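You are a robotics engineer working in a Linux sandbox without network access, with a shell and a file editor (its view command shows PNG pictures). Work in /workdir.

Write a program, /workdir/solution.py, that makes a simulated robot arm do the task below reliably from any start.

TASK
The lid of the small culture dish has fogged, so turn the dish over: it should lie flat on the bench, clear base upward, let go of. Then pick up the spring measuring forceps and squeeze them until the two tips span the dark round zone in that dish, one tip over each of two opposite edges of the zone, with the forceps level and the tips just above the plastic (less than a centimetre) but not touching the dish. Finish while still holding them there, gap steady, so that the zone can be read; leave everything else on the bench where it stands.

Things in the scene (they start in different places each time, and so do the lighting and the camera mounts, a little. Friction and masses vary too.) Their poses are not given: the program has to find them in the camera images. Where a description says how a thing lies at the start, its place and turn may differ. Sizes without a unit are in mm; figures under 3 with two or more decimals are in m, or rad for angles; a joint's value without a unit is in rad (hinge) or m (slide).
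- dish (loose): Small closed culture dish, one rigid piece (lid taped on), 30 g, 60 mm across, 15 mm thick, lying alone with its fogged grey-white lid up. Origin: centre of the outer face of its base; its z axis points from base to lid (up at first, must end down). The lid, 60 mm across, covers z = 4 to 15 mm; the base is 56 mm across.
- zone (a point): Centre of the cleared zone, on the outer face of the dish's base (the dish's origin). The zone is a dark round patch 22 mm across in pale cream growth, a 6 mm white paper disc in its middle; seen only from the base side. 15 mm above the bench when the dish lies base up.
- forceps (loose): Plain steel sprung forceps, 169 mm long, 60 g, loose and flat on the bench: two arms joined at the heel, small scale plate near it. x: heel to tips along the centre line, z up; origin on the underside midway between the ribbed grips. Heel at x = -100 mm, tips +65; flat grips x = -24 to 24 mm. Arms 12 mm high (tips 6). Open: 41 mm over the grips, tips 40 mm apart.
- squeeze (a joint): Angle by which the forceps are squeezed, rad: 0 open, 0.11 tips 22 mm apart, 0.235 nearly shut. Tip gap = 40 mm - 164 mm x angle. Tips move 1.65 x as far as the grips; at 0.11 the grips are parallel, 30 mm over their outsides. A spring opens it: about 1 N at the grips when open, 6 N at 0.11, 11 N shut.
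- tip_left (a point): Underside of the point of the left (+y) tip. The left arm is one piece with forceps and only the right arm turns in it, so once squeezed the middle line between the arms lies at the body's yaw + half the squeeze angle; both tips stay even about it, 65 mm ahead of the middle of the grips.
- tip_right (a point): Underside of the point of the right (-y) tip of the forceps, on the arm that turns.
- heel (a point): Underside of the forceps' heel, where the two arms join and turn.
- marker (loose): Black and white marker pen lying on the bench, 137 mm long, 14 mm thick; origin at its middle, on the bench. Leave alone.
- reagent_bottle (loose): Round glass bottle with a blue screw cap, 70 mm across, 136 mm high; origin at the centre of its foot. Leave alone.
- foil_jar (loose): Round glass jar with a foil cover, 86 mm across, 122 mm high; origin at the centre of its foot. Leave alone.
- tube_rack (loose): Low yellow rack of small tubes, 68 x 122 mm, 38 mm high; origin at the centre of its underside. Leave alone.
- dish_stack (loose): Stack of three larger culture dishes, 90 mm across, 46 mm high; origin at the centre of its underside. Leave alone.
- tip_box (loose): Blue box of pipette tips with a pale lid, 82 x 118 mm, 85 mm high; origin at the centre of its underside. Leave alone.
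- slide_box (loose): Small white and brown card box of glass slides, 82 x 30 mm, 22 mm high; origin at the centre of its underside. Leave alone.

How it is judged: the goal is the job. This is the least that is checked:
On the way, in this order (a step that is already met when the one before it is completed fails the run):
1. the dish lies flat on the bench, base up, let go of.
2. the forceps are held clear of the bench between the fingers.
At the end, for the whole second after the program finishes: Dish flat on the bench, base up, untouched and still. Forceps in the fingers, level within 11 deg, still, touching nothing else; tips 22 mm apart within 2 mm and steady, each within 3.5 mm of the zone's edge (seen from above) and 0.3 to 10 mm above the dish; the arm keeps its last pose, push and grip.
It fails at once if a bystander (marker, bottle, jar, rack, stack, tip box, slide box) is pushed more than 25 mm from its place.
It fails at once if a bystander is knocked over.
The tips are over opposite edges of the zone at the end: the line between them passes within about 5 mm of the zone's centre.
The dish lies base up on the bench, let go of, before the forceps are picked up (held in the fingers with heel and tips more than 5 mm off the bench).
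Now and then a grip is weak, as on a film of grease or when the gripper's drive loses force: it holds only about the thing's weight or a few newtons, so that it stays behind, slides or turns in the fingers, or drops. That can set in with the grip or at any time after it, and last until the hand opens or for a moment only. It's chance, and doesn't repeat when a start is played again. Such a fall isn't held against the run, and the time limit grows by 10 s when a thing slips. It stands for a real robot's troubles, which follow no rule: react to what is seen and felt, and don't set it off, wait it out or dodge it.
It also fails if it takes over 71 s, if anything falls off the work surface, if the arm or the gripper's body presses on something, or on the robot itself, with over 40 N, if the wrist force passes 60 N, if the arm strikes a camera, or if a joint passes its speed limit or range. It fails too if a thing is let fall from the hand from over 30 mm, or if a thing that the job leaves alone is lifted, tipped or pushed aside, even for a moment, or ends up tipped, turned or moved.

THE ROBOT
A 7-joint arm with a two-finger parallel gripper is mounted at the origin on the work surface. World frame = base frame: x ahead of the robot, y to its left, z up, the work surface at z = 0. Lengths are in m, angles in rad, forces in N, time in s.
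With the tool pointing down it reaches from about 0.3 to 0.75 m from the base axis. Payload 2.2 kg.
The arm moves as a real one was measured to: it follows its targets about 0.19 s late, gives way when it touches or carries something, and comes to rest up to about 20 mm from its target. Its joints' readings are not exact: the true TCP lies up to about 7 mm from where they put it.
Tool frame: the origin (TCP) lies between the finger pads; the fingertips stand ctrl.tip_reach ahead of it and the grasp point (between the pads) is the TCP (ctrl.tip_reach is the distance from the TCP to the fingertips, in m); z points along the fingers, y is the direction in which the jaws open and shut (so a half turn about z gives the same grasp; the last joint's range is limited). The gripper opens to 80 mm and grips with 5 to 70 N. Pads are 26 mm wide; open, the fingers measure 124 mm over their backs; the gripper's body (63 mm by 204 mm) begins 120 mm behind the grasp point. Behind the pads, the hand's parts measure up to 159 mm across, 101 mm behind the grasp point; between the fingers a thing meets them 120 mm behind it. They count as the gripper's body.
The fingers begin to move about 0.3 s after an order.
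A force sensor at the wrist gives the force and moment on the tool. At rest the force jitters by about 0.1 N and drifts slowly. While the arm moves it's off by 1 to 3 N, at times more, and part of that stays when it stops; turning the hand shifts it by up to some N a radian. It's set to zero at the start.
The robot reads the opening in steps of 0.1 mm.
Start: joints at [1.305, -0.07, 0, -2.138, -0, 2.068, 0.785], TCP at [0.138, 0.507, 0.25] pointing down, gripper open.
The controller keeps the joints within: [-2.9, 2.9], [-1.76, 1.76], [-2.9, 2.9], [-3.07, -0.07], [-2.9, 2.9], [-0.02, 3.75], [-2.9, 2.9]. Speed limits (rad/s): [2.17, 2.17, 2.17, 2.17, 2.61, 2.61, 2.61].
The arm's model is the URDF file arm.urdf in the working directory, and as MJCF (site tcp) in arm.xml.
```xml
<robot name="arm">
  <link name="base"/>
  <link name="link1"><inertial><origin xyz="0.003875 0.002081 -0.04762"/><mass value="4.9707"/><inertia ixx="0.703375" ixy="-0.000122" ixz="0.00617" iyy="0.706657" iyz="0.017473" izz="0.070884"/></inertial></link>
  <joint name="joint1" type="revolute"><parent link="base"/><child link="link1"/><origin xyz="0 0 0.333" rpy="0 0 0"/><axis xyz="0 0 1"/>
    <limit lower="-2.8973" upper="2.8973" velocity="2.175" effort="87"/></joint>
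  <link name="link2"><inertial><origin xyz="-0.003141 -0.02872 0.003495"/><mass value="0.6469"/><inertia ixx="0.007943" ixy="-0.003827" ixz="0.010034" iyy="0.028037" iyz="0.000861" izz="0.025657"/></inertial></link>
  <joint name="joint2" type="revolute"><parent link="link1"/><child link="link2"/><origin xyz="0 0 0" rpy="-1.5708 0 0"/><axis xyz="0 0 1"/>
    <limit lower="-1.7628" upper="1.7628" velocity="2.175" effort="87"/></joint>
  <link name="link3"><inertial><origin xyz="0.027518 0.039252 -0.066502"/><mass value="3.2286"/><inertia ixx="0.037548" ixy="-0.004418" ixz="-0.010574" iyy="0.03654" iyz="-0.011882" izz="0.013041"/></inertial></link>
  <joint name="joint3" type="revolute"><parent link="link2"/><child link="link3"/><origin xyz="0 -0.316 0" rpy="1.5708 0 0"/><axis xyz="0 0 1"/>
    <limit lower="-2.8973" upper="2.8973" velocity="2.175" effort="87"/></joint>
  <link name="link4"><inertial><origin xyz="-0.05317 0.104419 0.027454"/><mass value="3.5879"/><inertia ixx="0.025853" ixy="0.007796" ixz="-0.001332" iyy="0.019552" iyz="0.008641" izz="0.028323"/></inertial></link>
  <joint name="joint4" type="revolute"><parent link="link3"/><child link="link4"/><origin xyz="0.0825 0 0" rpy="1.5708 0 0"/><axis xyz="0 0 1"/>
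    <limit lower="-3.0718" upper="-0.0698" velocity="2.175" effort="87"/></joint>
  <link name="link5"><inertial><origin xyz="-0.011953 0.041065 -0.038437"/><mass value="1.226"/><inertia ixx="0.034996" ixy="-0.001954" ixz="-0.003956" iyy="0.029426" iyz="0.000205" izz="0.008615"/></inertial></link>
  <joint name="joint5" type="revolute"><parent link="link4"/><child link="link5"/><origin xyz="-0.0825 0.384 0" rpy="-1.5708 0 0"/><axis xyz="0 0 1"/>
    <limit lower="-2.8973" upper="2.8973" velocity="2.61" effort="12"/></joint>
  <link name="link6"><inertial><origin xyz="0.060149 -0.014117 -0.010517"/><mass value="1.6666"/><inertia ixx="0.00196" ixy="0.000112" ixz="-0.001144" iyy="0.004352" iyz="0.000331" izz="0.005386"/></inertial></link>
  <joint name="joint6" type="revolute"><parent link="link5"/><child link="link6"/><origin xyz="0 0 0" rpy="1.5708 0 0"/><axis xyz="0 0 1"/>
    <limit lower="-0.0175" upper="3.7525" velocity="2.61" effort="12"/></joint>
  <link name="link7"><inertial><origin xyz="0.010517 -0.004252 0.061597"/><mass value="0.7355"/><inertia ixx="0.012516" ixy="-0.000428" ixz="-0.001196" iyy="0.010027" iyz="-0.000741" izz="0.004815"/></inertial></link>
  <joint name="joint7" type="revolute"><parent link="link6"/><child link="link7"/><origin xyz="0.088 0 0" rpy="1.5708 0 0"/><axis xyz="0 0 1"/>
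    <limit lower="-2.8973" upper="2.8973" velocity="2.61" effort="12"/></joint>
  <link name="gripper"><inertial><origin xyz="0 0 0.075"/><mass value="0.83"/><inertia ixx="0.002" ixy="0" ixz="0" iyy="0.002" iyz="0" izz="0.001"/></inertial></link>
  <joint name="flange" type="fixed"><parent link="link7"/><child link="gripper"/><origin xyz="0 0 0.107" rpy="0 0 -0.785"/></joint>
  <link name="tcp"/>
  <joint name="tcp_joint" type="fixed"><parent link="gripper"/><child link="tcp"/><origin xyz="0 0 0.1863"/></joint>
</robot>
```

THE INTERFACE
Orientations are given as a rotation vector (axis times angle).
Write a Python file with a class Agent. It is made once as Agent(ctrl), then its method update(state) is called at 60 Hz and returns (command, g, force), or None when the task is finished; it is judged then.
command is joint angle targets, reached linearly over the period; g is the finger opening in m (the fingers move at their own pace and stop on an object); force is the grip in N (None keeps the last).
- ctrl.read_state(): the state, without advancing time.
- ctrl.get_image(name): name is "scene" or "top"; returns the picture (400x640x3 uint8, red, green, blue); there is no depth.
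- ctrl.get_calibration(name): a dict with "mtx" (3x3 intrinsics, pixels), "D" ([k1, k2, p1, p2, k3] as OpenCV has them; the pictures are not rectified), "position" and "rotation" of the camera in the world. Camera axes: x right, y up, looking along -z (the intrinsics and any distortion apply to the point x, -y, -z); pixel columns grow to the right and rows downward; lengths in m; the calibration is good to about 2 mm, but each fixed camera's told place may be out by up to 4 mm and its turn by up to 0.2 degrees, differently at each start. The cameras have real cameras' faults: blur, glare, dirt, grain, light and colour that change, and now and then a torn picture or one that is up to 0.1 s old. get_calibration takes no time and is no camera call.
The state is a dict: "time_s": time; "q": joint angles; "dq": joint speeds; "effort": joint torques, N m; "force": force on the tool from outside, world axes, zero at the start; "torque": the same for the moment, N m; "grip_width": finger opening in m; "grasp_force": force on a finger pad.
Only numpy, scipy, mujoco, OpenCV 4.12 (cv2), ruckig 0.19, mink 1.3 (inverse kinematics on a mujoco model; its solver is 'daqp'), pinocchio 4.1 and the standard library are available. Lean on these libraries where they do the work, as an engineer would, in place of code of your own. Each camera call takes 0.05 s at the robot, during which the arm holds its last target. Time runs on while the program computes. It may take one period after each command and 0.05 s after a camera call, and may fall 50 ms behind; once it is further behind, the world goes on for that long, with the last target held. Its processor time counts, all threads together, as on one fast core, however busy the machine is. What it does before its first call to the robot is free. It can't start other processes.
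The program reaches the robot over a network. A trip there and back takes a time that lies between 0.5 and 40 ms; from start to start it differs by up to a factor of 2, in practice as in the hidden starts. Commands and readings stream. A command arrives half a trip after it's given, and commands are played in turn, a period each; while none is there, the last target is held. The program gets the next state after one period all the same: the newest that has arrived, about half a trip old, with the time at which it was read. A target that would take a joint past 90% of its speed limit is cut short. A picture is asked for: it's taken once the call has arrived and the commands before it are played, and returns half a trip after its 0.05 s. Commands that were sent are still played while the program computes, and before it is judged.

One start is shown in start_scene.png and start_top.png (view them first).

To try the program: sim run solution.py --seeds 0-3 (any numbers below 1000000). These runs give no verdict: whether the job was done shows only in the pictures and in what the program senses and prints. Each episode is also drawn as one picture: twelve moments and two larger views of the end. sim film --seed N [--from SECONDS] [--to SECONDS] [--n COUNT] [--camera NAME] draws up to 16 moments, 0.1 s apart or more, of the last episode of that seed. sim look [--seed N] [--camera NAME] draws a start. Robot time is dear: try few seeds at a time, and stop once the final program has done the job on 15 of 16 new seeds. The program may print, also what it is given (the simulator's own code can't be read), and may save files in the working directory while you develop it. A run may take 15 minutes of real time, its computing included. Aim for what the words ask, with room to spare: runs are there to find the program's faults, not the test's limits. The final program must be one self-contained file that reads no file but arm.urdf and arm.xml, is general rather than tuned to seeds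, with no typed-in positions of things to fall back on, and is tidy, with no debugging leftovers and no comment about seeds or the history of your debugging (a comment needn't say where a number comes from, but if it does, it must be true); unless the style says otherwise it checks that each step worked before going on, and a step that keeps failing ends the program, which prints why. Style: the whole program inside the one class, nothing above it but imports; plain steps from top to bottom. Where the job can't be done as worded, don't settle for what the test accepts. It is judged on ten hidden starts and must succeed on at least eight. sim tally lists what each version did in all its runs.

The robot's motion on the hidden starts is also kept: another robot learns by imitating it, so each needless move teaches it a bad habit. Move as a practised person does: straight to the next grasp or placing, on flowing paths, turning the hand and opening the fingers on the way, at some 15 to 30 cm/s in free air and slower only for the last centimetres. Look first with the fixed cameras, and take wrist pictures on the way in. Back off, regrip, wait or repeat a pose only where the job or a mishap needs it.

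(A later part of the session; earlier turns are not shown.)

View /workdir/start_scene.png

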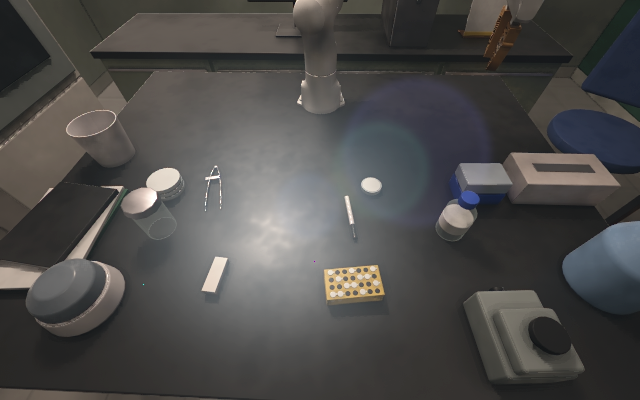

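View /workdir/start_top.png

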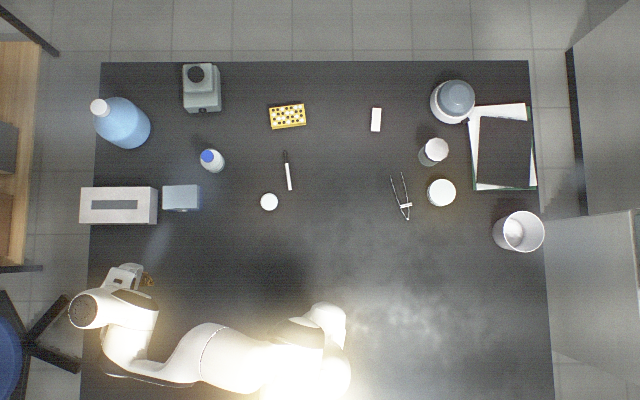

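```bash
cd /workdir; cp solution.py v1.py; cat > solution.py <<'E'
import cv2
import mink
import mujoco
import numpy as np
import ruckig
from scipy.interpolate import PchipInterpolator
from scipy.optimize import minimize
from scipy.spatial.transform import Rotation


class Agent:
    """Turns the dish over in two quarter turns, then spans its zone with the forceps.

    The steps are generators that yield once per control period; job() lists them in order.
    A hand pose is (x, y, z, yaw, lean about x, lean about y) of the pinch point, which lies
    between the pads, PINCH behind the fingertips. Lengths are in m.
    """

    class Mishap(Exception):
        """A step did not work."""

    DT = 1 / 60

    # The arm's spring-damper drive, friction and unlisted hand weight, from logged motion.
    DELAY = 7
    STIFFNESS = np.array([40, 30, 50, 25, 35, 25, 10.0])
    DAMPING = np.array([5.4, 7.1, 5.5, 6.0, 3.5, 2.5, 1.4])
    FLANGE_STIFFNESS = np.array([400, 400, 400, 15, 15, 15.0])
    FLANGE_DAMPING = np.array([37, 37, 37, 2, 2, 2.0])
    FRICTION = np.array([0.72, 0.88, 0.75, 0.70, 0.75, 0.60, 0.36])
    EXTRA_WEIGHT = 3.6
    EXTRA_MOMENT = np.array([0.066, -0.069, 0.457])

    # The hand and how it is used.
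    PINCH = 0.0125
    LEAN = np.pi / 4
    CORNER = PINCH * np.sqrt(2)  # from the pinch point down to the corner of a leaning pad
    FINGER = np.array([(0, 2), (25, 16), (50, 25), (75, 36), (112, 41)]) / 1000  # from the tip: distance, thickness
    OPEN = 0.08
    CREEP = 0.018  # m/s when feeling for the bench

    # The dish.
    RADIUS, THICKNESS = 0.030, 0.015
    DISH_FORCE = 15.0

    # The forceps. Outline of the left arm, piece by piece: x, y, height, half thickness.
    ARM = np.array([(-99, 1, 12, 1.5), (-90, 6, 12, 1.5), (-68, 12, 12, 1.5), (-45, 15, 12, 1.5),
                    (-24, 17.3, 12, 1.6), (25.5, 20, 9.5, 1.3), (51, 20.2, 6, 1), (65, 20, 6, 1)]) / 1000
    PLATE = np.array([(-58, 15, 13), (-45.5, 15, 13), (-45.5, -28.5, 13), (-58, -28.5, 13)]) / 1000
    GRIP_X = -0.008  # where along the forceps the pads close
    TIPS_AHEAD = 0.065 - GRIP_X
    FORCEPS_OPEN = 0.060
    SQUEEZED = 0.0288  # the soft pads give about 1 mm, so this leaves 30 mm over the grips
    TIP_GAP = 0.022
    TIP_CLEARANCE = 0.005

    AREA = (0.20, 0.85, -0.55, 0.55)  # the part of the bench that is searched: x and y range
    CELL = 0.003  # of the plan views made from the pictures

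    def __init__(self, ctrl):
        cv2.setNumThreads(1)
        self.model = mujoco.MjModel.from_xml_path("arm.xml")
        self.data = mujoco.MjData(self.model)
        self.config = mink.Configuration(self.model)
        self.reach_task = mink.FrameTask("tcp", "site", 1.0, 0.3)
        self.elbow_task = mink.PostureTask(self.model, [0, 0, 0.01, 0, 0, 0, 0])
        self.elbow_task.set_target(np.zeros(7))
        self.forceps_templates = [(yaw, self.forceps_template(yaw)) for yaw in np.radians(np.arange(-180, 180, 5))]

        self.ctrl = ctrl
        self.cameras = {name: ctrl.get_calibration(name) for name in ("top", "scene")}
        for camera in self.cameras.values():
            camera["axes"] = Rotation.from_rotvec(camera["rotation"]).as_matrix() * [1, -1, -1]
        self.state = ctrl.read_state()
        point, axes = self.felt_hand()
        self.pose = self.hand_pose(point[:2], point[2], np.arctan2(axes[1, 0], axes[0, 0]))
        self.q = np.array(self.state["q"])
        self.history = [self.q] * (self.DELAY + 3)
        self.trim = np.zeros(7)
        self.gap, self.force = self.OPEN, self.DISH_FORCE
        self.load = None  # what the fingers hold
        self.bench = 0.0  # the bench's height by the joint readings
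        self.offsets = {name: np.zeros(2) for name in self.cameras}  # seen place minus place by the joint readings
        self.steps = self.job()

    def update(self, state):
        self.state = state
        try:
            next(self.steps)
        except StopIteration:
            return None
        except self.Mishap as mishap:
            print(f"Stopped: {mishap}.")
            return None
        return self.servo(), self.gap, self.force

    def note(self, *a):
        pass

    # ------------------------------------------------------------------ the job

    def job(self):
        self.first_views = self.look(3)
        dish = self.find_dish(self.first_views, self.spot_flat_dish(self.first_views), ("lid up",))
        forceps = self.find_forceps(self.first_views)
        self.map_obstacles(dish, forceps)
        zone = yield from self.turn_dish_over(dish, forceps)
        self.map_obstacles(dish, forceps, forceps_in_the_way=False)
        yield from self.measure_zone(zone, forceps)
        print("Done: the dish lies base up and the tips span the zone.")

    def turn_dish_over(self, dish, forceps):
        """Returns the place of the zone."""
        station = self.choose_station(self.place_of(dish))
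        self.note('found', dish, forceps, station)
        for _ in range(4):
            try:
                if dish["lies"] == "base up":
                    return self.place_of(dish)
                if dish["lies"] == "lid up":
                    base_face, side = yield from self.stand_dish_on_edge(dish, station)
                else:
                    base_face, side = yield from self.bring_standing_dish(dish, station)
                return (yield from self.lay_dish_base_up(base_face, side))
            except self.Mishap as mishap:
                views = yield from self.back_off_and_look(mishap)
                dish = self.find_dish(views, self.spot_moved_dish(views), ("lid up", "base up", "on edge"))
                self.note('refound', dish)
        raise self.Mishap("the dish could not be turned over")

    def stand_dish_on_edge(self, dish, station):
        """First quarter turn. Returns where the base's face stands, and the y side that the lid faces."""
        yaw, side = self.choose_dish_grasp(self.place_of(dish))
        yield from self.travel(self.hand_pose(self.place_of(dish), self.CORNER + 0.028, yaw, side * self.LEAN), arrive=0.005)
        yield from self.find_fingers(("top", "scene"), dish)
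        touched = yield from self.travel(self.hand_pose(self.place_of(dish), self.CORNER, yaw, side * self.LEAN),
                                         leave=0, arc=0, arrive=0.02, creep=0.007)
        self.note('touch dish', self.pose)
        if not touched or self.pose[2] > self.CORNER + 0.009:
            raise self.Mishap("the fingers did not reach the bench beside the dish")
        self.bench = self.pose[2] - self.CORNER
        yield from self.grip_dish()
        yield from self.set_dish_down(self.hand_pose(station, self.bench + self.RADIUS, np.pi / 2, -side * self.LEAN), 0.009)
        self.note('stood', self.pose, self.pose[2] - self.bench)
        return station - [0, side * self.CORNER], side

    def bring_standing_dish(self, dish, station):
        """Moves a dish that a mishap left on its edge to the station. Returns as stand_dish_on_edge."""
        turns = round((np.pi / 2 - dish["heading"]) / np.pi)
        yaw, side = dish["heading"] + turns * np.pi, -1 if turns % 2 else 1
        yield from self.travel(self.hand_pose(self.place_of(dish), self.bench + self.RADIUS, yaw), leave=0.05, arrive=0.05)
        yield from self.grip_dish()
        yield from self.set_dish_down(self.hand_pose(station, self.bench + self.RADIUS, np.pi / 2), 0.009)
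        return station - [0, side * self.THICKNESS / 2], side

    def lay_dish_base_up(self, base_face, side):
        """Second quarter turn. The pads stop short of the lid's face, so the dish lands before they do."""
        place = base_face + [0, side * (self.THICKNESS - 0.003 - self.CORNER)]
        yield from self.move(self.hand_pose(place, self.bench + self.RADIUS, np.pi / 2, side * self.LEAN))
        self.note('swung')
        yield from self.grip_dish()
        yield from self.set_dish_down(self.hand_pose(place, self.bench + self.CORNER + 0.003, np.pi / 2, -side * self.LEAN), 0.005)
        self.note('laid', self.pose, self.pose[2] - self.bench)
        views = self.look(1)
        for name in views:
            _, _, zone_contrast = self.fit_dish(views[name], name, place + self.offsets[name], "base up", self.finger_solids())
            self.note('zone', name, zone_contrast, _)
            if zone_contrast > 0.4:
                return place
        raise self.Mishap("the dish does not lie base up")

    def grip_dish(self):
        for _ in range(3):
            yield from self.set_fingers(0.05, self.DISH_FORCE)
            self.note('gripped', self.state['grip_width'], self.state['grasp_force'])
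            if not 0.053 < self.state["grip_width"] < 0.062:
                raise self.Mishap("the fingers missed the dish")
            if self.state["grasp_force"] > 0.7 * self.DISH_FORCE:
                self.load = "dish"
                return
            print("The grip on the dish is weak: gripping again.")
            yield from self.set_fingers(self.OPEN)
        raise self.Mishap("the grip on the dish stays weak")

    def set_dish_down(self, pose, creep):
        touched = yield from self.travel(pose, leave=0.005, arc=0.013, arrive=creep + 0.006, creep=creep)
        yield from self.set_fingers(self.OPEN)
        if not touched or abs(self.pose[2] - pose[2]) > 0.012:
            raise self.Mishap("the dish shifted in the fingers")

    def measure_zone(self, zone, forceps):
        for _ in range(4):
            try:
                heading = self.choose_heading(zone)
                yield from self.pick_up_forceps(forceps, heading)
                if forceps["propped"]:
                    yield from self.reseat_forceps(zone, heading)
                for _ in range(2):
                    if (yield from self.span_zone(zone, heading)):
                        return
                    print("The forceps shifted in the fingers: laying them down to grip them again.")
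                    yield from self.reseat_forceps(zone, heading)
                raise self.Mishap("the forceps keep shifting in the fingers")
            except self.Mishap as mishap:
                views = yield from self.back_off_and_look(mishap)
                dish = self.find_dish(views, zone + self.offsets["top"], ("base up",))
                zone = self.place_of(dish)
                forceps = self.find_forceps(views, zone)
                self.note('refound', dish, forceps)
        raise self.Mishap("the tips could not be brought over the zone")

    def pick_up_forceps(self, forceps, heading):
        self.half_turn = self.choose_half_turn(forceps, heading)
        yaw = forceps["heading"] + self.half_turn
        yield from self.travel(self.hand_pose(self.place_of(forceps), self.bench + self.PINCH + 0.025, yaw),
                               leave=0.018, arrive=0.005, gap=self.FORCEPS_OPEN)
        yield from self.find_fingers(("scene",), forceps)
        yield from self.feel_bench_and_squeeze(self.place_of(forceps), 0.017)

    def feel_bench_and_squeeze(self, place, arrive):
        """Closes on the grips with the fingertips on the bench, so that the forceps' height in the hand is known."""
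        pose = self.hand_pose(place, self.bench + self.PINCH, self.pose[3])
        touched = yield from self.travel(pose, leave=0, arc=0, arrive=arrive, creep=0.006)
        self.note('touch forceps', self.pose, self.pose[2] - pose[2])
        if not touched or self.pose[2] > pose[2] + 0.0075:
            raise self.Mishap("the fingers did not reach the bench beside the forceps")
        for _ in range(3):
            yield from self.set_fingers(self.SQUEEZED, 30.0)
            self.note('squeezed', self.state['grip_width'], self.state['grasp_force'])
            if self.squeeze_is_right():
                self.bench, self.load = self.felt_hand()[0][2] - self.PINCH, "forceps"
                return
            if self.state["grip_width"] < self.SQUEEZED + 0.0007:
                raise self.Mishap("the fingers missed the forceps' grips")
            print("The grip on the forceps is weak: gripping again.")
            yield from self.set_fingers(self.FORCEPS_OPEN)
        raise self.Mishap("the grip on the forceps stays weak")

    def squeeze_is_right(self):
        return self.state["grip_width"] < self.SQUEEZED + 0.0007 and 4.0 < self.state["grasp_force"] < 10.0

    def span_zone(self, zone, heading):
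        """Steers the tips over the zone by the scene camera. Returns False if the forceps have shifted."""
        ahead = np.array([np.cos(heading), np.sin(heading)])
        height = self.bench + self.PINCH + self.THICKNESS + self.TIP_CLEARANCE
        self.pad_forces = []
        yield from self.travel(self.hand_pose(zone - (self.TIPS_AHEAD + 0.02) * ahead, height + 0.012, heading + self.half_turn),
                               arrive=0.005, arc=0.015)
        for look in range(4):
            yield from self.settle()
            picture = self.look(4, ("scene",))["scene"]
            if look == 0:
                centre, _, zone_contrast = self.fit_dish(picture, "scene", zone + self.offsets["scene"], "base up")
                self.note('centre', centre, _, zone_contrast, centre - zone - self.offsets['scene'])
                if zone_contrast < 0.4:
                    raise self.Mishap("the zone is not in sight")
            tips, pitch, match = self.fit_held_forceps(picture, centre)
            yield from self.wait(0.05)
            self.note('held', centre - tips, pitch, match, np.ptp(self.pad_forces), self.hand_offset(picture, 'scene'))
            if np.ptp(self.pad_forces) > 0.4 or not self.squeeze_is_right() or abs(pitch) > 0.06 or match < 0.15:
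                return False
            miss, point = centre - tips, self.felt_hand()[0]
            if look and np.hypot(miss @ ahead / 0.002, miss @ [-ahead[1], ahead[0]] / 0.0013) < 1 and abs(point[2] - height) < 0.0015:
                self.note('final', point[2] - height)
                return True
            self.offsets["scene"] = centre - (point[:2] + miss + self.TIPS_AHEAD * ahead)
            zone = centre - self.offsets["scene"]
            yield from self.move(self.hand_pose(point[:2] + miss, height, self.pose[3]), 0.06)
        return False

    def reseat_forceps(self, zone, heading):
        """Lays the forceps flat on the bench short of the dish and grips them afresh."""
        place = zone - (self.TIPS_AHEAD + self.RADIUS + 0.025) * np.array([np.cos(heading), np.sin(heading)])
        self.pad_forces = []
        yield from self.travel(self.hand_pose(place, self.bench + self.PINCH, heading + self.half_turn),
                               leave=0.01 * (self.pose[2] < self.bench + 0.025), arc=0.005, arrive=0.03, creep=0.014)
        yield from self.set_fingers(self.FORCEPS_OPEN)
        yield from self.move(self.hand_pose(place, max(self.pose[2], self.bench + self.PINCH + 0.008), self.pose[3]))
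        yield from self.feel_bench_and_squeeze(place, 0.007)

    def back_off_and_look(self, mishap):
        """Takes the arm out of the cameras' way and returns fresh pictures."""
        print(f"Looking again: {mishap}.")
        yield from self.set_fingers(max(self.gap, self.FORCEPS_OPEN) if self.gap != 0.05 else self.OPEN)
        bearing = np.copysign(1.15, self.state["q"][0])
        place = 0.4 * np.array([np.cos(bearing), np.sin(bearing)])
        yield from self.travel(self.hand_pose(place, 0.2, np.clip(self.pose[3], bearing - 1.4, bearing + 3.0)), leave=0.05, arc=0, arrive=0)
        yield from self.wait(0.25)
        return self.look(3)

    # ------------------------------------------------------------------ moving

    def wait(self, seconds):
        for _ in range(round(seconds / self.DT)):
            yield

    def settle(self):
        yield from self.wait(self.DELAY * self.DT)
        for _ in range(40):
            if np.linalg.norm(self.felt_hand()[0] - self.pose[:3]) < 0.001 and np.abs(self.state["dq"]).max() < 0.01:
                return
            yield

    def set_fingers(self, gap, force=None):
        """Orders an opening and waits until the fingers have stopped."""
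        self.gap, self.force, self.load = gap, force or self.force, None
        yield from self.wait(0.42)
        widths = []
        while len(widths) < 6 or (np.ptp(widths[-6:]) > 0.0002 and len(widths) < 90):
            widths.append(self.state["grip_width"])
            yield

    def move(self, goal, speed=0.28):
        """Moves the pinch point straight to a pose."""
        shares = self.progress(self.pose, goal, speed)
        yield from self.follow(self.pose + np.outer(shares, goal - self.pose))

    def travel(self, goal, leave=0.015, arc=0.025, arrive=0.02, creep=0.0, gap=None):
        """Rises, crosses and sinks in one flowing move, only as high as the things on the way need.

        The first `leave` and the last `arrive` of height are straight up and down. With `creep`,
        that last stretch is slow and ends at the first touch; returns whether there was one.
        """
        start = self.pose
        leave = np.clip(0.1 - start[2], 0, leave)
        lowest = max(start[2] + leave + arc * (leave > 0), goal[2] + arrive + arc) + 1e-4
        shares = self.progress(start, goal, 0.28)
        options = []
        for apex in lowest + np.array([0, 0.02, 0.045, 0.08, 0.13] if arc else [0]):
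            rise = self.profile(apex - start[2], 0.2, 0.7)
            for sinking in (0.2, 0.1):
                sink = self.profile(apex - goal[2] - creep, sinking, 2.5 * sinking, self.CREEP * (creep > 0))
                cross_at = np.searchsorted(rise, leave)
                sink_at = max(0, cross_at + len(shares) - np.searchsorted(sink, apex - goal[2] - arrive))
                ticks = np.arange(max(sink_at + len(sink), len(rise)))
                path = start + np.outer(np.interp(ticks - cross_at, range(len(shares)), shares, left=0), goal - start)
                path[:, 2] = (start[2] + np.interp(ticks, range(len(rise)), rise)
                              - np.interp(ticks - sink_at, range(len(sink)), sink, left=0))
                crowding = self.crowding(path[np.linspace(0, len(path) - 1, 24).astype(int)], self.load, gap or self.gap)
                options.append((crowding.sum() + 8 * apex + 0.02 * len(path) * self.DT, path))
        path = min(options, key=lambda option: option[0])[1]
        if not creep:
            return (yield from self.follow(path, gap=gap))
        depths = np.arange(1, (creep + 0.013) / self.CREEP / self.DT) * self.CREEP * self.DT
        feel_from = np.nonzero(path[:, 2] >= min(goal[2] + arrive, path[:, 2].max()))[0][-1]
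        return (yield from self.follow(np.r_[path, path[-1] - np.outer(depths, [0, 0, 1, 0, 0, 0])], feel_from))

    def follow(self, path, feel_from=np.inf, gap=None):
        """Plays a path, a pose per period. Stops at a touch, and brakes if the load is lost."""
        pushes, heights = [], []
        for tick, pose in enumerate(path):
            self.aim(pose)
            yield
            if gap and tick == len(path) // 3:
                self.gap = gap
            pushes.append(self.state["force"][2])
            heights.append(self.felt_hand()[0][2])
            if self.load == "forceps" and pose[2] > self.bench + self.PINCH + 0.015:
                self.pad_forces.append(self.state["grasp_force"])
            if self.load and self.state["grasp_force"] < 0.3 and self.state["grip_width"] < self.gap + 0.002:
                for index in tick + np.cumsum(np.linspace(1, 0, 20)):
                    self.aim([np.interp(index, range(len(path)), column) for column in path.T])
                    yield
                raise self.Mishap(f"the {self.load} slipped out of the fingers")
            if tick >= max(feel_from, 8):
                push = np.mean(pushes[-3:]) - np.median(pushes[-40:-6])
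                stalled = heights[-6] - heights[-1] < 2 * self.CREEP * self.DT and heights[-1] > pose[2] + 0.003
                if push > 7.0 or (stalled and push > 1.5) or (not self.load and self.state["grasp_force"] > 0.4):
                    self.aim(np.r_[pose[:2], heights[-1], pose[3:]])
                    self.history = [self.q] * len(self.history)
                    return True
        return False

    def profile(self, distance, speed, acceleration, end_speed=0.0):
        """Distance covered, period by period, in a jerk-limited move."""
        request, motion = ruckig.InputParameter(1), ruckig.Trajectory(1)
        request.current_position, request.target_position = [0.0], [max(distance, 1e-6)]
        request.target_velocity, request.max_velocity = [end_speed], [speed]
        request.max_acceleration, request.max_jerk = [acceleration], [6 * acceleration]
        ruckig.Ruckig(1).calculate(request, motion)
        return np.array([motion.at_time(t)[0][0] for t in np.arange(motion.duration, 0, -self.DT)[::-1]])

    def progress(self, start, goal, speed):
        """Share of the way covered, period by period, within the hand's and the joints' working speeds."""
        joints = [self.q]
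        for pose in np.linspace(start, goal, 11)[1:]:
            joints.append(self.solve(pose, joints[-1], 3))
        seconds = (np.abs(np.diff(joints, axis=0)) / [1.1, 1.1, 1.1, 1.1, 1.7, 1.7, 1.7]).max(1)
        seconds = np.maximum(seconds, max(np.linalg.norm(goal[:3] - start[:3]) / speed, np.linalg.norm(goal[4:] - start[4:]), 0.02) / 10)
        times = np.r_[0, np.cumsum(seconds)]
        return PchipInterpolator(times, np.linspace(0, 1, 11))(self.profile(times[-1], 1.0, 2.2))

    def hand_pose(self, place, height, yaw, lean=0.0):
        """The jaws close across the yaw direction; a positive lean points the fingers along it."""
        return np.r_[place, height, yaw, lean * np.sin(yaw), -lean * np.cos(yaw)]

    def hand_axes(self, pose):
        lean = Rotation.from_rotvec(pose[..., [4, 5, 5]] * [1, 1, 0])
        return (lean * Rotation.from_rotvec(pose[..., 3:4] * [0, 0, 1])).as_matrix() * [1, -1, -1]

    def felt_hand(self):
        """The pinch point and the tool's axes by the joint readings."""
        self.data.qpos[:] = self.state["q"]
        mujoco.mj_kinematics(self.model, self.data)
        axes = self.data.site("tcp").xmat.reshape(3, 3).copy()
        return self.data.site("tcp").xpos + (self.ctrl.tip_reach - self.PINCH) * axes[:, 2], axes

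    def solve(self, pose, q, rounds):
        axes = self.hand_axes(pose)
        tcp = pose[:3] - (self.ctrl.tip_reach - self.PINCH) * axes[:, 2]
        self.reach_task.set_target(mink.SE3.from_rotation_and_translation(mink.SO3.from_matrix(axes), tcp))
        self.config.update(q)
        for _ in range(rounds):
            step = mink.solve_ik(self.config, [self.reach_task, self.elbow_task], 1.0, "daqp", 1e-5)
            self.config.integrate_inplace(step, 1.0)
        return self.config.q.copy()

    def aim(self, pose):
        self.pose = np.array(pose)
        self.q = self.solve(self.pose, self.q, 2)

    def servo(self):
        """Joint targets that make the soft arm follow self.q: they lead it by the torque that the move needs."""
        self.history = self.history[1:] + [self.q]
        speed = (self.history[-1] - self.history[-2]) / self.DT
        acceleration = (self.history[-1] - 2 * self.history[-2] + self.history[-3]) / self.DT ** 2
        error = self.history[-1 - self.DELAY] - self.state["q"]

        self.data.qpos[:] = self.q
        mujoco.mj_forward(self.model, self.data)
        hand, jacobian, inertial = self.data.body("gripper"), np.zeros((6, 7)), np.zeros(7)
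        mujoco.mj_jacBody(self.model, self.data, jacobian[:3], jacobian[3:], hand.id)
        mujoco.mj_mulM(self.model, self.data, inertial, np.clip(acceleration, -5, 5))
        stiffness = np.diag(self.STIFFNESS) + jacobian.T * self.FLANGE_STIFFNESS @ jacobian
        damping = np.diag(self.DAMPING) + jacobian.T * self.FLANGE_DAMPING @ jacobian
        weight = np.r_[0, 0, self.EXTRA_WEIGHT, np.cross(hand.xmat.reshape(3, 3) @ self.EXTRA_MOMENT, [0, 0, 1])]

        # Feedback fades out at speed, where the uncertain network delay would pass for an error.
        calm = np.exp(-np.abs(self.history[-1] - self.history[0]).max() / 0.04)
        self.trim += self.DT * (2.5 * calm * self.STIFFNESS * error - (1 - calm) * self.trim)
        self.trim = np.clip(self.trim, -0.6 * self.FRICTION, 0.6 * self.FRICTION)
        friction = 0.9 * self.FRICTION * np.tanh(speed / 0.004 + calm * error / 0.001)
        torque = damping @ speed + inertial + jacobian.T @ weight + friction + self.trim
        return self.q + np.linalg.solve(stiffness, torque) + 0.4 * calm * error

    # ------------------------------------------------------------------ keeping clear of the other things

    def map_obstacles(self, dish, forceps, forceps_in_the_way=True):
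        """Distance maps to the low and the tall things, from the first top picture."""
        plan = cv2.GaussianBlur(self.plan_view(self.first_views["top"], "top", 0.0).astype(np.uint8), (0, 0), 1.0)
        red, green, blue = cv2.split(np.float32(plan) - cv2.medianBlur(plan, 81))
        edges = cv2.morphologyEx(plan, cv2.MORPH_GRADIENT, np.ones((3, 3))).max(2)
        level = np.percentile(edges, 99)
        bright = np.maximum.reduce([red, green, blue]) > 0.45 * level
        low = np.uint8(bright | (edges > max(0.15 * level, 2.5 * np.median(edges))))
        low = cv2.morphologyEx(low, cv2.MORPH_OPEN, np.ones((2, 2)))

        # Wide or blue things are tall, except the yellow rack.
        disc = lambda width: cv2.getStructuringElement(cv2.MORPH_ELLIPSE, (round(width / self.CELL) | 1,) * 2)
        tall = cv2.morphologyEx(np.uint8(bright & (np.minimum(red, green) < blue + 0.15 * level)), cv2.MORPH_OPEN, disc(0.044))
        tall = cv2.dilate(tall, disc(0.02))
        tall |= cv2.dilate(cv2.morphologyEx(np.uint8(blue - red > 0.3 * level), cv2.MORPH_OPEN, disc(0.025)), disc(0.035))

        # The marker's black end hardly shows on the bench, so a slim white bar is taken to go on at both ends.
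        for contour in cv2.findContours(np.uint8(bright), cv2.RETR_EXTERNAL, cv2.CHAIN_APPROX_SIMPLE)[0]:
            middle, size, angle = cv2.minAreaRect(contour)
            if min(size) * self.CELL < 0.024 and 0.06 < max(size) * self.CELL < 0.11:
                size = np.array(size) + (np.array(size) == max(size)) * 0.1 / self.CELL
                cv2.fillConvexPoly(low, np.int32(cv2.boxPoints((middle, tuple(size), angle))), 1)

        outline = np.concatenate([part.reshape(-1, 3) for part in self.forceps_parts(*forceps["top"], 0.0, forceps["heading"])])
        outline = cv2.convexHull(np.int32(self.to_cell(outline[:, :2])))
        cv2.fillConvexPoly(low, outline, int(forceps_in_the_way))
        cv2.polylines(low, [outline], True, int(forceps_in_the_way), 1 if forceps_in_the_way else 7)
        self.obstacles = []
        for height, mask in ((0.04, low), (0.14, tall)):
            cv2.circle(mask, np.int32(self.to_cell(dish["top"])), round(0.044 / self.CELL), 0, -1)
            mask[int(self.to_cell(np.array([0.26, 0.0]))[1]):] = 0  # the robot itself
            self.obstacles.append((height, cv2.distanceTransform(1 - mask, cv2.DIST_L2, 5) * self.CELL))

    def crowding(self, poses, load=None, gap=OPEN):
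        """Per pose, a cost that grows as the hand or its load comes within 25 mm of an obstacle."""
        balls = [(0, side * (gap / 2 + out), -back, radius) for side in (1, -1)
                 for out, back, radius in ((0.003, 0, 0.012), (0.012, 0.04, 0.016), (0.02, 0.085, 0.022))]
        balls += [(0, y, -0.158, 0.036) for y in (-0.07, -0.025, 0.025, 0.07)]
        balls += [(0, 0, -back, 0.055) for back in (0.23, 0.30, 0.37)]
        if load == "dish":
            balls += [(0, 0, 0, 0.035)]
        if load == "forceps":
            balls += [(x, 0, 0, 0.014) for x in (-0.085, -0.045, 0.045, 0.085)]
        balls, poses = np.array(balls), np.array(poses)
        centres = poses[:, None, :3] + np.einsum("nij,bj->nbi", self.hand_axes(poses), balls[:, :3])
        eye, cost = self.cameras["top"]["position"], 0
        for height, distances in self.obstacles:
            room = np.inf
            for z in (np.minimum(centres[..., 2:], height), height):
                cells = np.float32(self.to_cell(eye[:2] + (centres[..., :2] - eye[:2]) * eye[2] / (eye[2] - z)))
                room = np.minimum(room, cv2.remap(distances, cells, None, cv2.INTER_LINEAR, borderMode=cv2.BORDER_REPLICATE))
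            room = np.hypot(room, np.maximum(centres[..., 2] - height, 0)) - balls[:, 3]
            cost = cost + (np.maximum(1 - room / 0.025, 0) ** 2).max(1)
        return cost

    def choose_station(self, dish):
        """A clear spot near the dish, out of the glare, where the wrist can lean both ways with ease."""
        spots = np.array([(x, y) for x in np.arange(0.41, 0.56, 0.015) for y in np.arange(-0.15, 0.151, 0.025)])
        cost = np.linalg.norm(spots - dish, axis=1) + 2 * np.abs(spots[:, 0] - 0.48)
        for back, yaw, lean, load in ((0, np.pi / 2, self.LEAN, "dish"), (0, np.pi / 2, -self.LEAN, "dish"), (0.1, 0, 0, "forceps")):
            poses = np.c_[spots - [back, 0], np.tile(self.hand_pose((0, 0), 0.015, yaw, lean)[2:], (len(spots), 1))]
            cost += 2 * self.crowding(poses, load)
        pixels = self.project("scene", np.c_[spots - [0.06, 0], np.zeros(len(spots))]).astype(int)
        glare = cv2.blur(self.first_views["scene"].mean(2), (25, 45))[pixels[:, 1], pixels[:, 0]]
        return spots[np.argmin(cost + np.maximum(glare - 110, 0) / 250)]

    def choose_dish_grasp(self, dish):
        """Yaw and lean side of the clearest sideways grasp within reach."""
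        bearing, options = np.arctan2(dish[1], dish[0]), []
        for side in (1, -1):
            q = np.array([bearing, 0.3, 0, -2.0, 0.7 * side, 2.3, -0.4 - 0.8 * side])
            for yaw in bearing + np.pi / 2 + side * np.radians([30, 15, 0, -15, -30, -45, -60]):
                pose = self.hand_pose(dish, self.CORNER, yaw, side * self.LEAN)
                q = self.solve(pose, q, 6)
                reached = np.linalg.norm(self.reach_task.compute_error(self.config)) < 0.002
                margin = np.abs(q[:, None] - self.model.jnt_range).min()
                if reached and margin > 0.2 and q[3] < -0.9 and q[5] < 2.9:
                    effort = 0.1 * abs(yaw - np.pi / 2) + 0.02 * np.abs(q - self.q).sum() - 0.4 * side * dish[1]
                    options.append((self.crowding([pose])[0] + effort, yaw, side))
        if not options:
            raise self.Mishap("the dish is out of reach")
        return min(options)[1:]

    def choose_heading(self, zone):
        """Points the forceps at the scene camera if there is room: it then sees both arms and the plate."""
        facing = np.arctan2(*(self.cameras["scene"]["position"][:2] - zone)[::-1])
        headings = facing + np.radians([0, 15, -15, 30, -30, 50, -50])
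        poses = [self.hand_pose(zone - 0.1 * np.array([np.cos(h), np.sin(h)]), 0.02, h) for h in headings]
        return headings[np.argmin(self.crowding(poses, "forceps", self.FORCEPS_OPEN) + np.abs(headings - facing))]

    def choose_half_turn(self, forceps, heading):
        """Which way round to hold the forceps, for the least turning within the last joint's range."""
        bearing = np.arctan2(*self.place_of(forceps)[::-1])

        def cost(turn):
            last_joint = np.pi / 4 - turn + np.array([bearing - forceps["heading"], 0.3 - heading, -0.3 - heading])
            return abs(forceps["heading"] + turn - self.pose[3]) + 100 * max(np.abs(last_joint).max() - 2.7, 0)
        return min((0.0, np.pi, -np.pi), key=cost)

    # ------------------------------------------------------------------ seeing

    def look(self, count, names=("top", "scene")):
        return {name: np.float32(np.median([self.ctrl.get_image(name) for _ in range(count)], axis=0)) for name in names}

    def place_of(self, thing):
        """Where the joint readings put a thing: each camera's sighting, less its offset, weighted by trust."""
        return np.average([thing[name] - self.offsets[name] for name in self.cameras], axis=0,
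                          weights=[thing["trust"][name] for name in self.cameras])

    def find_fingers(self, names, thing):
        """Learns the cameras' offsets from where they see the fingers, just before a grasp."""
        yield from self.wait(0.2)
        views = self.look(1, names)
        before = self.place_of(thing)
        for name in self.cameras:
            offset, match = self.hand_offset(views[name], name) if name in views else (None, 0)
            self.note('fingers', name, offset, match, thing[name], thing['trust'][name], self.offsets[name])
            if match > 0.6 and np.linalg.norm(offset) < 0.02:
                self.offsets[name] = offset
                thing["trust"][name] *= 1 + 100 * (match - 0.6) ** 2
        self.note('moved', self.place_of(thing) - before)

    def hand_offset(self, picture, name):
        """Where the orange fingers are seen, minus where the joint readings put them, and the match."""
        fingers = self.finger_solids()
        point, axes = self.felt_hand()
        body = point + np.array([(x, y, z) for x in (-0.03, 0.03) for y in (-0.1, 0.1) for z in (-0.13, -0.19)]) @ axes.T
        low, high = self.window(name, fingers[:, :12], 4)
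        drawn = self.silhouette(name, fingers, low, high) * (1 - self.silhouette(name, body[None], low, high))
        red, green, blue = cv2.split(cv2.GaussianBlur(picture, (0, 0), 0.6))
        orange = np.maximum(red - green - 0.2 * (green - blue), 0) / ((red + green + blue) / 3 + 40)
        seen = cv2.getRectSubPix(orange, high - low + 16, (low + high - 1) / 2)
        scores = cv2.matchTemplate(seen, cv2.GaussianBlur(drawn, (0, 0), 0.9), cv2.TM_CCOEFF_NORMED)
        _, match, _, best = cv2.minMaxLoc(cv2.resize(scores, None, fx=15, fy=15, interpolation=cv2.INTER_LANCZOS4))
        pixels = self.project(name, fingers[:, :12].mean((0, 1)) + 0.001 * np.eye(3, k=-1))
        return 0.001 * np.linalg.solve((pixels[1:] - pixels[0]).T, (np.array(best) - 7) / 15 - 8), match

    def spot_flat_dish(self, views):
        """Rough place of the 60 mm pale disc that both cameras see at the dish's height."""
        disc = np.clip((self.RADIUS - np.hypot(*np.mgrid[-14:15, -14:15]) * self.CELL) / self.CELL + 0.5, 0, 1)
        scores = sum(cv2.matchTemplate(self.band_pass(self.plan_view(views[name].mean(2), name, 0.013)),
                                       self.band_pass(np.float32(disc)), cv2.TM_CCOEFF_NORMED) for name in views)
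        return self.from_cell(np.array(cv2.minMaxLoc(scores)[3]) + 14)

    def spot_moved_dish(self, views):
        """Rough place of the brightest small patch where the map has no obstacle."""
        plan = self.plan_view(views["top"].mean(2), "top", 0.0)
        plan = cv2.morphologyEx(plan, cv2.MORPH_TOPHAT, np.ones((25, 25))) * (self.obstacles[0][1] > 0.004) * (self.obstacles[1][1] > 0)
        plan[int(self.to_cell(np.array([0.29, 0.0]))[1]):] = 0
        return self.from_cell(np.array(cv2.minMaxLoc(cv2.GaussianBlur(plan, (0, 0), 0.016 / self.CELL))[3]))

    def find_dish(self, views, guess, ways):
        """The dish's place in each camera, and which of the ways it lies."""
        options = []
        for lies in ways:
            fits = {name: self.fit_dish(views[name], name, guess, lies) for name in views}
            self.note('dishfit', lies, fits)
            if lies != "on edge" and (max(fit[2] for fit in fits.values()) > 0.4) != (lies == "base up"):
                continue
            dish = {name: fit[0][:2] for name, fit in fits.items()}
            dish.update(lies=lies, heading=fits["scene"][0][-1], trust={name: fit[1] ** 2 + 1e-6 for name, fit in fits.items()})
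            options.append((sum(fit[1] for fit in fits.values()), dish))
        if not options or max(match for match, _ in options) < 0.8:
            raise self.Mishap("the dish is not in sight")
        return max(options, key=lambda option: option[0])[1]

    def fit_dish(self, picture, name, guess, lies, hidden=None):
        """Returns (x, y[, the way the lid faces]), the match, and how dark the zone is against the base's face."""
        shifts = [(x, y) for x in (-0.007, 0, 0.007) for y in (-0.007, 0, 0.007)]
        if lies == "on edge":
            starts = [np.r_[guess + shift, heading] for shift in shifts[1::2] + [(0, 0)] for heading in np.radians(np.arange(-180, 180, 20))]
        else:
            starts = [guess + shift for shift in shifts]
        values, match, shades = self.fit(picture, name, lambda values: self.dish_parts(name, lies, *values), starts,
                                         [0.003, 0.003, 0.15][:len(starts[0])], hidden)
        zone_contrast = 1 - shades[3] / shades[2] if lies == "base up" and shades[2] > 10 and match > 0.3 else 0.0
        return values, match, zone_contrast

    def find_forceps(self, views, zone=None):
        """The place of the forceps' grip point in each camera, their heading, and whether they rest on something."""
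        plan, options = self.band_pass(self.plan_view(views["top"].mean(2), "top", 0.012)), []
        for yaw, template in self.forceps_templates:
            _, match, _, cell = cv2.minMaxLoc(cv2.matchTemplate(plan, template, cv2.TM_CCOEFF_NORMED))
            options.append((match, cell, yaw))
        match, cell, yaw = max(options)
        self.note('coarse', match)
        if match < 0.3:
            raise self.Mishap("the forceps are not in sight")
        guess, fits = self.from_cell(np.array(cell) + len(template) // 2), {}
        for name, reach in (("top", 0.002), ("scene", 0.008)):
            starts = [np.r_[guess + (x, y), yaw] for x in np.linspace(-reach, reach, 5) for y in np.linspace(-reach, reach, 5)]
            fits[name] = self.fit(views[name], name, lambda v: self.forceps_parts(v[0], v[1], 0.0, v[2]), starts, [0.002, 0.002, 0.03])
        self.note('forcepsfit', [f[:2] for f in fits.values()])
        forceps = {name: fit[0][:2] for name, fit in fits.items()}
        forceps.update(heading=fits["top"][0][2], trust={name: fit[1] ** 2 + 1e-6 for name, fit in fits.items()}, propped=False)
        if zone is not None:
            line = forceps["top"] + np.outer(np.linspace(-0.09, self.TIPS_AHEAD, 18), [np.cos(yaw), np.sin(yaw)])
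            room = cv2.remap(self.obstacles[0][1], np.float32(self.to_cell(line))[None], None, cv2.INTER_LINEAR)
            forceps["propped"] = room.min() < 0.012 or np.linalg.norm(line - zone, axis=1).min() < self.RADIUS + 0.02
        return forceps

    def fit_held_forceps(self, picture, zone):
        """Where the scene camera sees the middle between the tips, the forceps' pitch, and the match."""
        point, _ = self.felt_hand()
        heading, height = self.pose[3] - self.half_turn, point[2] - self.PINCH - self.bench
        ahead, across = np.array([np.cos(heading), np.sin(heading)]), np.array([-np.sin(heading), np.cos(heading)])
        offset, match = self.hand_offset(picture, "scene")
        offset = offset if match > 0.6 else self.offsets["scene"]
        guess = point[:2] + offset

        def parts(values):
            along, aside, yaw, pitch = values
            return self.forceps_parts(*(guess + along * ahead + aside * across), height, heading + yaw, pitch, self.TIP_GAP)

        hidden = [*(self.finger_solids() + np.r_[offset, -self.bench]), self.dish_parts("scene", "base up", *zone)[0][0],
                  self.dish_parts("scene", "base up", *zone)[1][0]]
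        starts = [np.array([along, 0, 0, 0]) for along in np.arange(-0.018, 0.019, 0.002)]
        (along, aside, yaw, pitch), match, shades = self.fit(picture, "scene", parts, starts, [0.002, 0.001, 0.01, 0.02], hidden,
                                                        spread=[0.03, 0.004, 0.06, 0.2])
        self.note('inhand', np.array([along, aside, yaw, pitch]), shades)
        return guess + (along + self.TIPS_AHEAD) * ahead + (aside + self.TIPS_AHEAD * yaw) * across, pitch, match

    def fit(self, picture, name, parts, starts, steps, hidden=None, spread=np.inf):
        """Finds the values for which parts(values), each part in a shade of its own, best explain a picture.

        Returns the values, the share of the local contrast that they explain, and the shades.
        Pixels under the hidden solids are ignored; values are drawn to zero within their spread.
        """
        corners = np.concatenate([part.reshape(-1, 3) for start in (starts[0], starts[len(starts) // 2], starts[-1], starts[len(starts) // 4]) for part in parts(start)])
        low, high = self.window(name, corners, 5)
        used = np.ones((high - low)[::-1], np.float32)
        if hidden is not None:
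            used[cv2.GaussianBlur(self.silhouette(name, hidden, low, high), (0, 0), 0.7) > 0.12] = 0
        share = cv2.GaussianBlur(used, (0, 0), 3.0) + 1e-4

        def detail(image, blur):
            return (used * (cv2.GaussianBlur(image, (0, 0), blur) - cv2.GaussianBlur(image * used, (0, 0), 3.0) / share)).ravel()

        seen = detail(picture[low[1]:high[1], low[0]:high[0]].mean(2), 0.6)

        def explain(values):
            free, layers = 1, []
            for part in reversed(parts(values)):
                cover = self.silhouette(name, part, low, high)
                layers.insert(0, detail(cover * free, 0.75))
                free = free * (1 - cover)
            layers = np.array(layers)
            shades = np.linalg.solve(layers @ layers.T + 0.1 * np.eye(len(layers)), layers @ seen)
            return shades @ (layers @ seen) / (seen @ seen + 1e-6), shades

        def cost(scaled):
            return (1 - explain(scaled * steps)[0]) * (1 + np.sum((scaled * steps / spread) ** 2))

        start = min(np.array(starts) / steps, key=cost)
        simplex = start + np.eye(len(start) + 1, len(start), k=-1)
        best = minimize(cost, start, method="Nelder-Mead", options=dict(initial_simplex=simplex, xatol=0.07, fatol=0.01, maxfev=120))
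        return best.x * steps, *explain(best.x * steps)

    # ------------------------------------------------------------------ shapes and projection
    # A part is an array of convex solids, each given by its corners; parts are listed back to front.

    def finger_solids(self):
        point, axes = self.felt_hand()
        half = self.state["grip_width"] / 2
        return point + np.array([[(x, side * (half + y), self.PINCH - back) for back, thickness in self.FINGER
                                  for x in (-0.012, 0.012) for y in (0, thickness)] for side in (1, -1)]) @ axes.T

    def dish_parts(self, name, lies, x, y, heading=0.0):
        if lies == "on edge":
            axes, height = Rotation.from_euler("ZY", [heading, np.pi / 2]).as_matrix(), self.RADIUS
        else:
            axes, height = np.diag([1, 1, 1 if lies == "lid up" else -1]), self.THICKNESS / 2
        angles = np.linspace(0, 2 * np.pi, 24, endpoint=False)
        ring = np.outer(np.cos(angles), axes[:, 0]) + np.outer(np.sin(angles), axes[:, 1])
        centre = np.array([x, y, height])

        def drum(radius, *levels):
            return np.concatenate([centre + radius * ring + (level - self.THICKNESS / 2) * axes[:, 2] for level in levels])[None]

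        lid, base = drum(self.RADIUS, 0.004, self.THICKNESS), drum(0.028, 0, 0.004)
        if (self.cameras[name]["position"] - centre) @ axes[:, 2] > 0:
            return [base, lid, drum(self.RADIUS, self.THICKNESS)]
        return [lid, base, drum(0.027, 0), drum(0.011, 0)]

    def forceps_parts(self, x, y, height, yaw, pitch=0.0, tip_gap=0.040):
        """The arms' sides, their upper edges and the scale plate, with the grip point's underside at (x, y, height)."""
        hinge, squeeze = self.ARM[0] [:3] * [1, 0, 0], (0.040 - tip_gap) / 0.164
        axes = Rotation.from_euler("ZY", [yaw, pitch]).as_matrix()
        turns = Rotation.from_rotvec([(0, 0, -squeeze / 2), (0, 0, squeeze / 2)]).as_matrix()
        arm = np.stack([np.c_[end[:, 0], end[:, 1] + wall * self.ARM[:-1, 3], up * self.ARM[:-1, 2]]
                        for up in (0, 1) for end in (self.ARM[:-1], self.ARM[1:]) for wall in (1, -1)], axis=1)
        left, right, plate = [((corners - hinge) @ turn.T + hinge - [self.GRIP_X, 0, 0]) @ axes.T + [x, y, height]
                              for corners, turn in ((arm, turns[0]), (arm * [1, -1, 1], turns[1]), (self.PLATE[None], turns[0]))]
        return [left, right, left[:, 4:], right[:, 4:], plate]

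    def forceps_template(self, yaw, size=71):
        """The forceps as they show in a plan view."""
        drawn = np.zeros((4 * size, 4 * size), np.float32)
        for part, shade in zip(self.forceps_parts(0, 0, 0, yaw)[2:], (0.6, 0.6, 1.0)):
            for corners in np.int32(np.round(2 * size - 0.5 - 4 * part[..., 1::-1] / self.CELL)):
                cv2.fillConvexPoly(drawn, cv2.convexHull(corners), shade)
        return self.band_pass(cv2.resize(drawn, (size, size), interpolation=cv2.INTER_AREA))

    def band_pass(self, plan):
        return cv2.GaussianBlur(plan, (0, 0), 0.002 / self.CELL) - cv2.GaussianBlur(plan, (0, 0), 0.007 / self.CELL)

    def plan_view(self, picture, name, height):
        """The picture laid onto a level plane, ahead at the top and left to the left."""
        columns, rows = self.to_cell(np.array(self.AREA[::2]))
        places = self.from_cell(np.dstack(np.meshgrid(np.arange(columns), np.arange(rows))))
        pixels = self.project(name, np.dstack([places, np.full(places.shape[:2], height)]))
        return cv2.remap(picture, np.float32(pixels), None, cv2.INTER_LINEAR, borderMode=cv2.BORDER_REPLICATE)

    def to_cell(self, place):
        return (self.AREA[1::2] - place)[..., ::-1] / self.CELL

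    def from_cell(self, cell):
        return self.AREA[1::2] - cell[..., ::-1] * self.CELL

    def project(self, name, points):
        camera = self.cameras[name]
        local = (points - camera["position"]) @ camera["axes"]
        xy = local[..., :2] / local[..., 2:]
        r2, (k1, k2, _, _, k3) = (xy ** 2).sum(-1, keepdims=True), camera["D"]
        return xy * (1 + r2 * (k1 + r2 * (k2 + r2 * k3))) * np.diag(camera["mtx"])[:2] + camera["mtx"][:2, 2]

    def window(self, name, points, margin):
        """Corners of the box of pixels around some points."""
        pixels = self.project(name, points).reshape(-1, 2)
        low = np.clip(np.floor(pixels.min(0)).astype(int) - margin, 0, (630, 390))
        return low, np.clip(np.ceil(pixels.max(0)).astype(int) + margin, low + 10, (640, 400))

    def silhouette(self, name, solids, low, high):
        """How much of each pixel in a window the solids cover; drawn at four times the size."""
        drawn = np.zeros(4 * (high - low)[::-1], np.uint8)
        for corners in solids:
            corners = np.int32(np.round(16 * (4 * (self.project(name, corners) - low) + 1.5)))
            cv2.fillConvexPoly(drawn, cv2.convexHull(corners), 255, cv2.LINE_8, 4)
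        return cv2.resize(drawn, high - low, interpolation=cv2.INTER_AREA) / np.float32(255)
E
cat > off.py <<'E'
from util import *
import solution,time,sys,os
class C:
    tip_reach=.019
    def __init__(s,d): s.d=d; s.i=0
    def get_calibration(s,n): return dict(s.d[n+'_cal'])
    def get_image(s,n): s.i+=1; return s.d[n][s.i%len(s.d[n])]
    def read_state(s): return dict(q=np.array([1.305,-0.0677,0,-2.1447,0,2.0675,.785]))
if __name__=='__main__':
  np.set_printoptions(precision=4,suppress=True,linewidth=200); o=[]
  ks=range(*map(int,sys.argv[1:]))
  for k in ks:
    a=solution.Agent(C(load(k))); t=[time.time()]; a.first_views=v=a.look(3); t+=[time.time()]; d=a.find_dish(v,a.spot_flat_dish(v),('lid up',)); t+=[time.time()]; f=a.find_forceps(v); t+=[time.time()]; a.map_obstacles(d,f); st=a.choose_station(a.place_of(d)); t+=[time.time()]; yaw,side=a.choose_dish_grasp(a.place_of(d)); t+=[time.time()]
    print(k,d['top'],(d['scene']-d['top'])*1e3,np.sqrt(list(d['trust'].values())).round(2),'|',f['top'],(f['scene']-f['top'])*1e3,np.sqrt(list(f['trust'].values())).round(2),np.diff(t).round(2))
    im=a.plan_view(v['top'],'top',0).astype(np.uint8); im[a.obstacles[0][1]==0,1]=255; im[a.obstacles[1][1]==0,0]=255; im[a.obstacles[1][1]==0,1:]//=2
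    P=lambda p:tuple((a.to_cell(np.array(p))).astype(int))
    cv2.circle(im,P(st),10,(255,255,0)); cv2.line(im,P(d['top']),P(d['top']-side*.2*np.array([np.cos(yaw),np.sin(yaw)])),(0,0,255),1); cv2.line(im,P(f['top']),P(f['top']+.09*np.array([np.cos(f['heading']),np.sin(f['heading'])])),(255,0,255),1); o.append(im)
  cv2.imwrite('a.png',cv2.resize(np.vstack([np.hstack(o[i:i+4]) for i in range(0,len(o),4)])[...,::-1],None,fx=1.3,fy=1.3))
E
python off.py 0 12
```

View /workdir/a.png

```text
0 [ 0.4502 -0.0942] [ 7.3708 -7.8789] [0.97 0.95] | [0.5639 0.2931] [  5.9311 -10.1978] [0.72 0.75] [0.04 0.05 0.27 0.03 0.02]
1 [0.5216 0.0698] [-8.9091 -2.6301] [0.96 0.92] | [ 0.5812 -0.1974] [-8.5249 -3.4179] [0.8  0.75] [0.05 0.05 0.23 0.02 0.02]
2 [0.6105 0.1273] [-5.7157  1.1024] [0.96 0.96] | [ 0.5779 -0.2397] [-5.4428  2.5811] [0.49 0.67] [0.04 0.04 0.24 0.03 0.02]
3 [ 0.5367 -0.2509] [0.36   4.3101] [0.97 0.96] | [0.4296 0.2081] [0.968  3.7026] [0.71 0.78] [0.05 0.04 0.26 0.03 0.02]
4 [0.5896 0.2448] [0.6068 4.0348] [0.97 0.96] | [ 0.4907 -0.1958] [1.6511 0.6444] [0.81 0.84] [0.04 0.05 0.26 0.02 0.02]
5 [ 0.4718 -0.0701] [ 1.9177 -1.1613] [0.96 0.93] | [0.5548 0.1334] [ 1.8061 -0.2735] [0.81 0.81] [0.06 0.05 0.27 0.03 0.02]
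6 [0.6601 0.0711] [3.3955 3.4281] [0.96 0.93] | [ 0.5668 -0.1795] [2.5698 3.3798] [0.78 0.74] [0.06 0.05 0.25 0.03 0.02]
7 [ 0.4846 -0.2252] [-1.172   2.3926] [0.96 0.94] | [0.5192 0.3123] [-1.235   2.7002] [0.78 0.85] [0.05 0.05 0.27 0.02 0.02]
8 [0.5457 0.2558] [5.2374 0.3898] [0.98 0.91] | [ 0.4546 -0.2513] [8.4166 7.2137] [0.83 0.69] [0.03 0.04 0.28 0.03 0.02]
9 [ 0.6111 -0.0636] [-6.881   1.3905] [0.93 0.95] | [0.4872 0.2064] [-7.4931  0.9142] [0.77 0.84] [0.05 0.05 0.26 0.02 0.02]
10 [0.6596 0.2284] [2.141  2.8815] [0.97 0.67] | [ 0.5412 -0.1918] [2.6593 2.5072] [0.77 0.87] [0.05 0.05 0.27 0.02 0.02]
11 [0.5268 0.1232] [ 4.3973 -1.0784] [0.9  0.93] | [ 0.5987 -0.2257] [ 4.4045 -0.2491] [0.57 0.72] [0.03 0.04 0.25 0.03 0.02]
```

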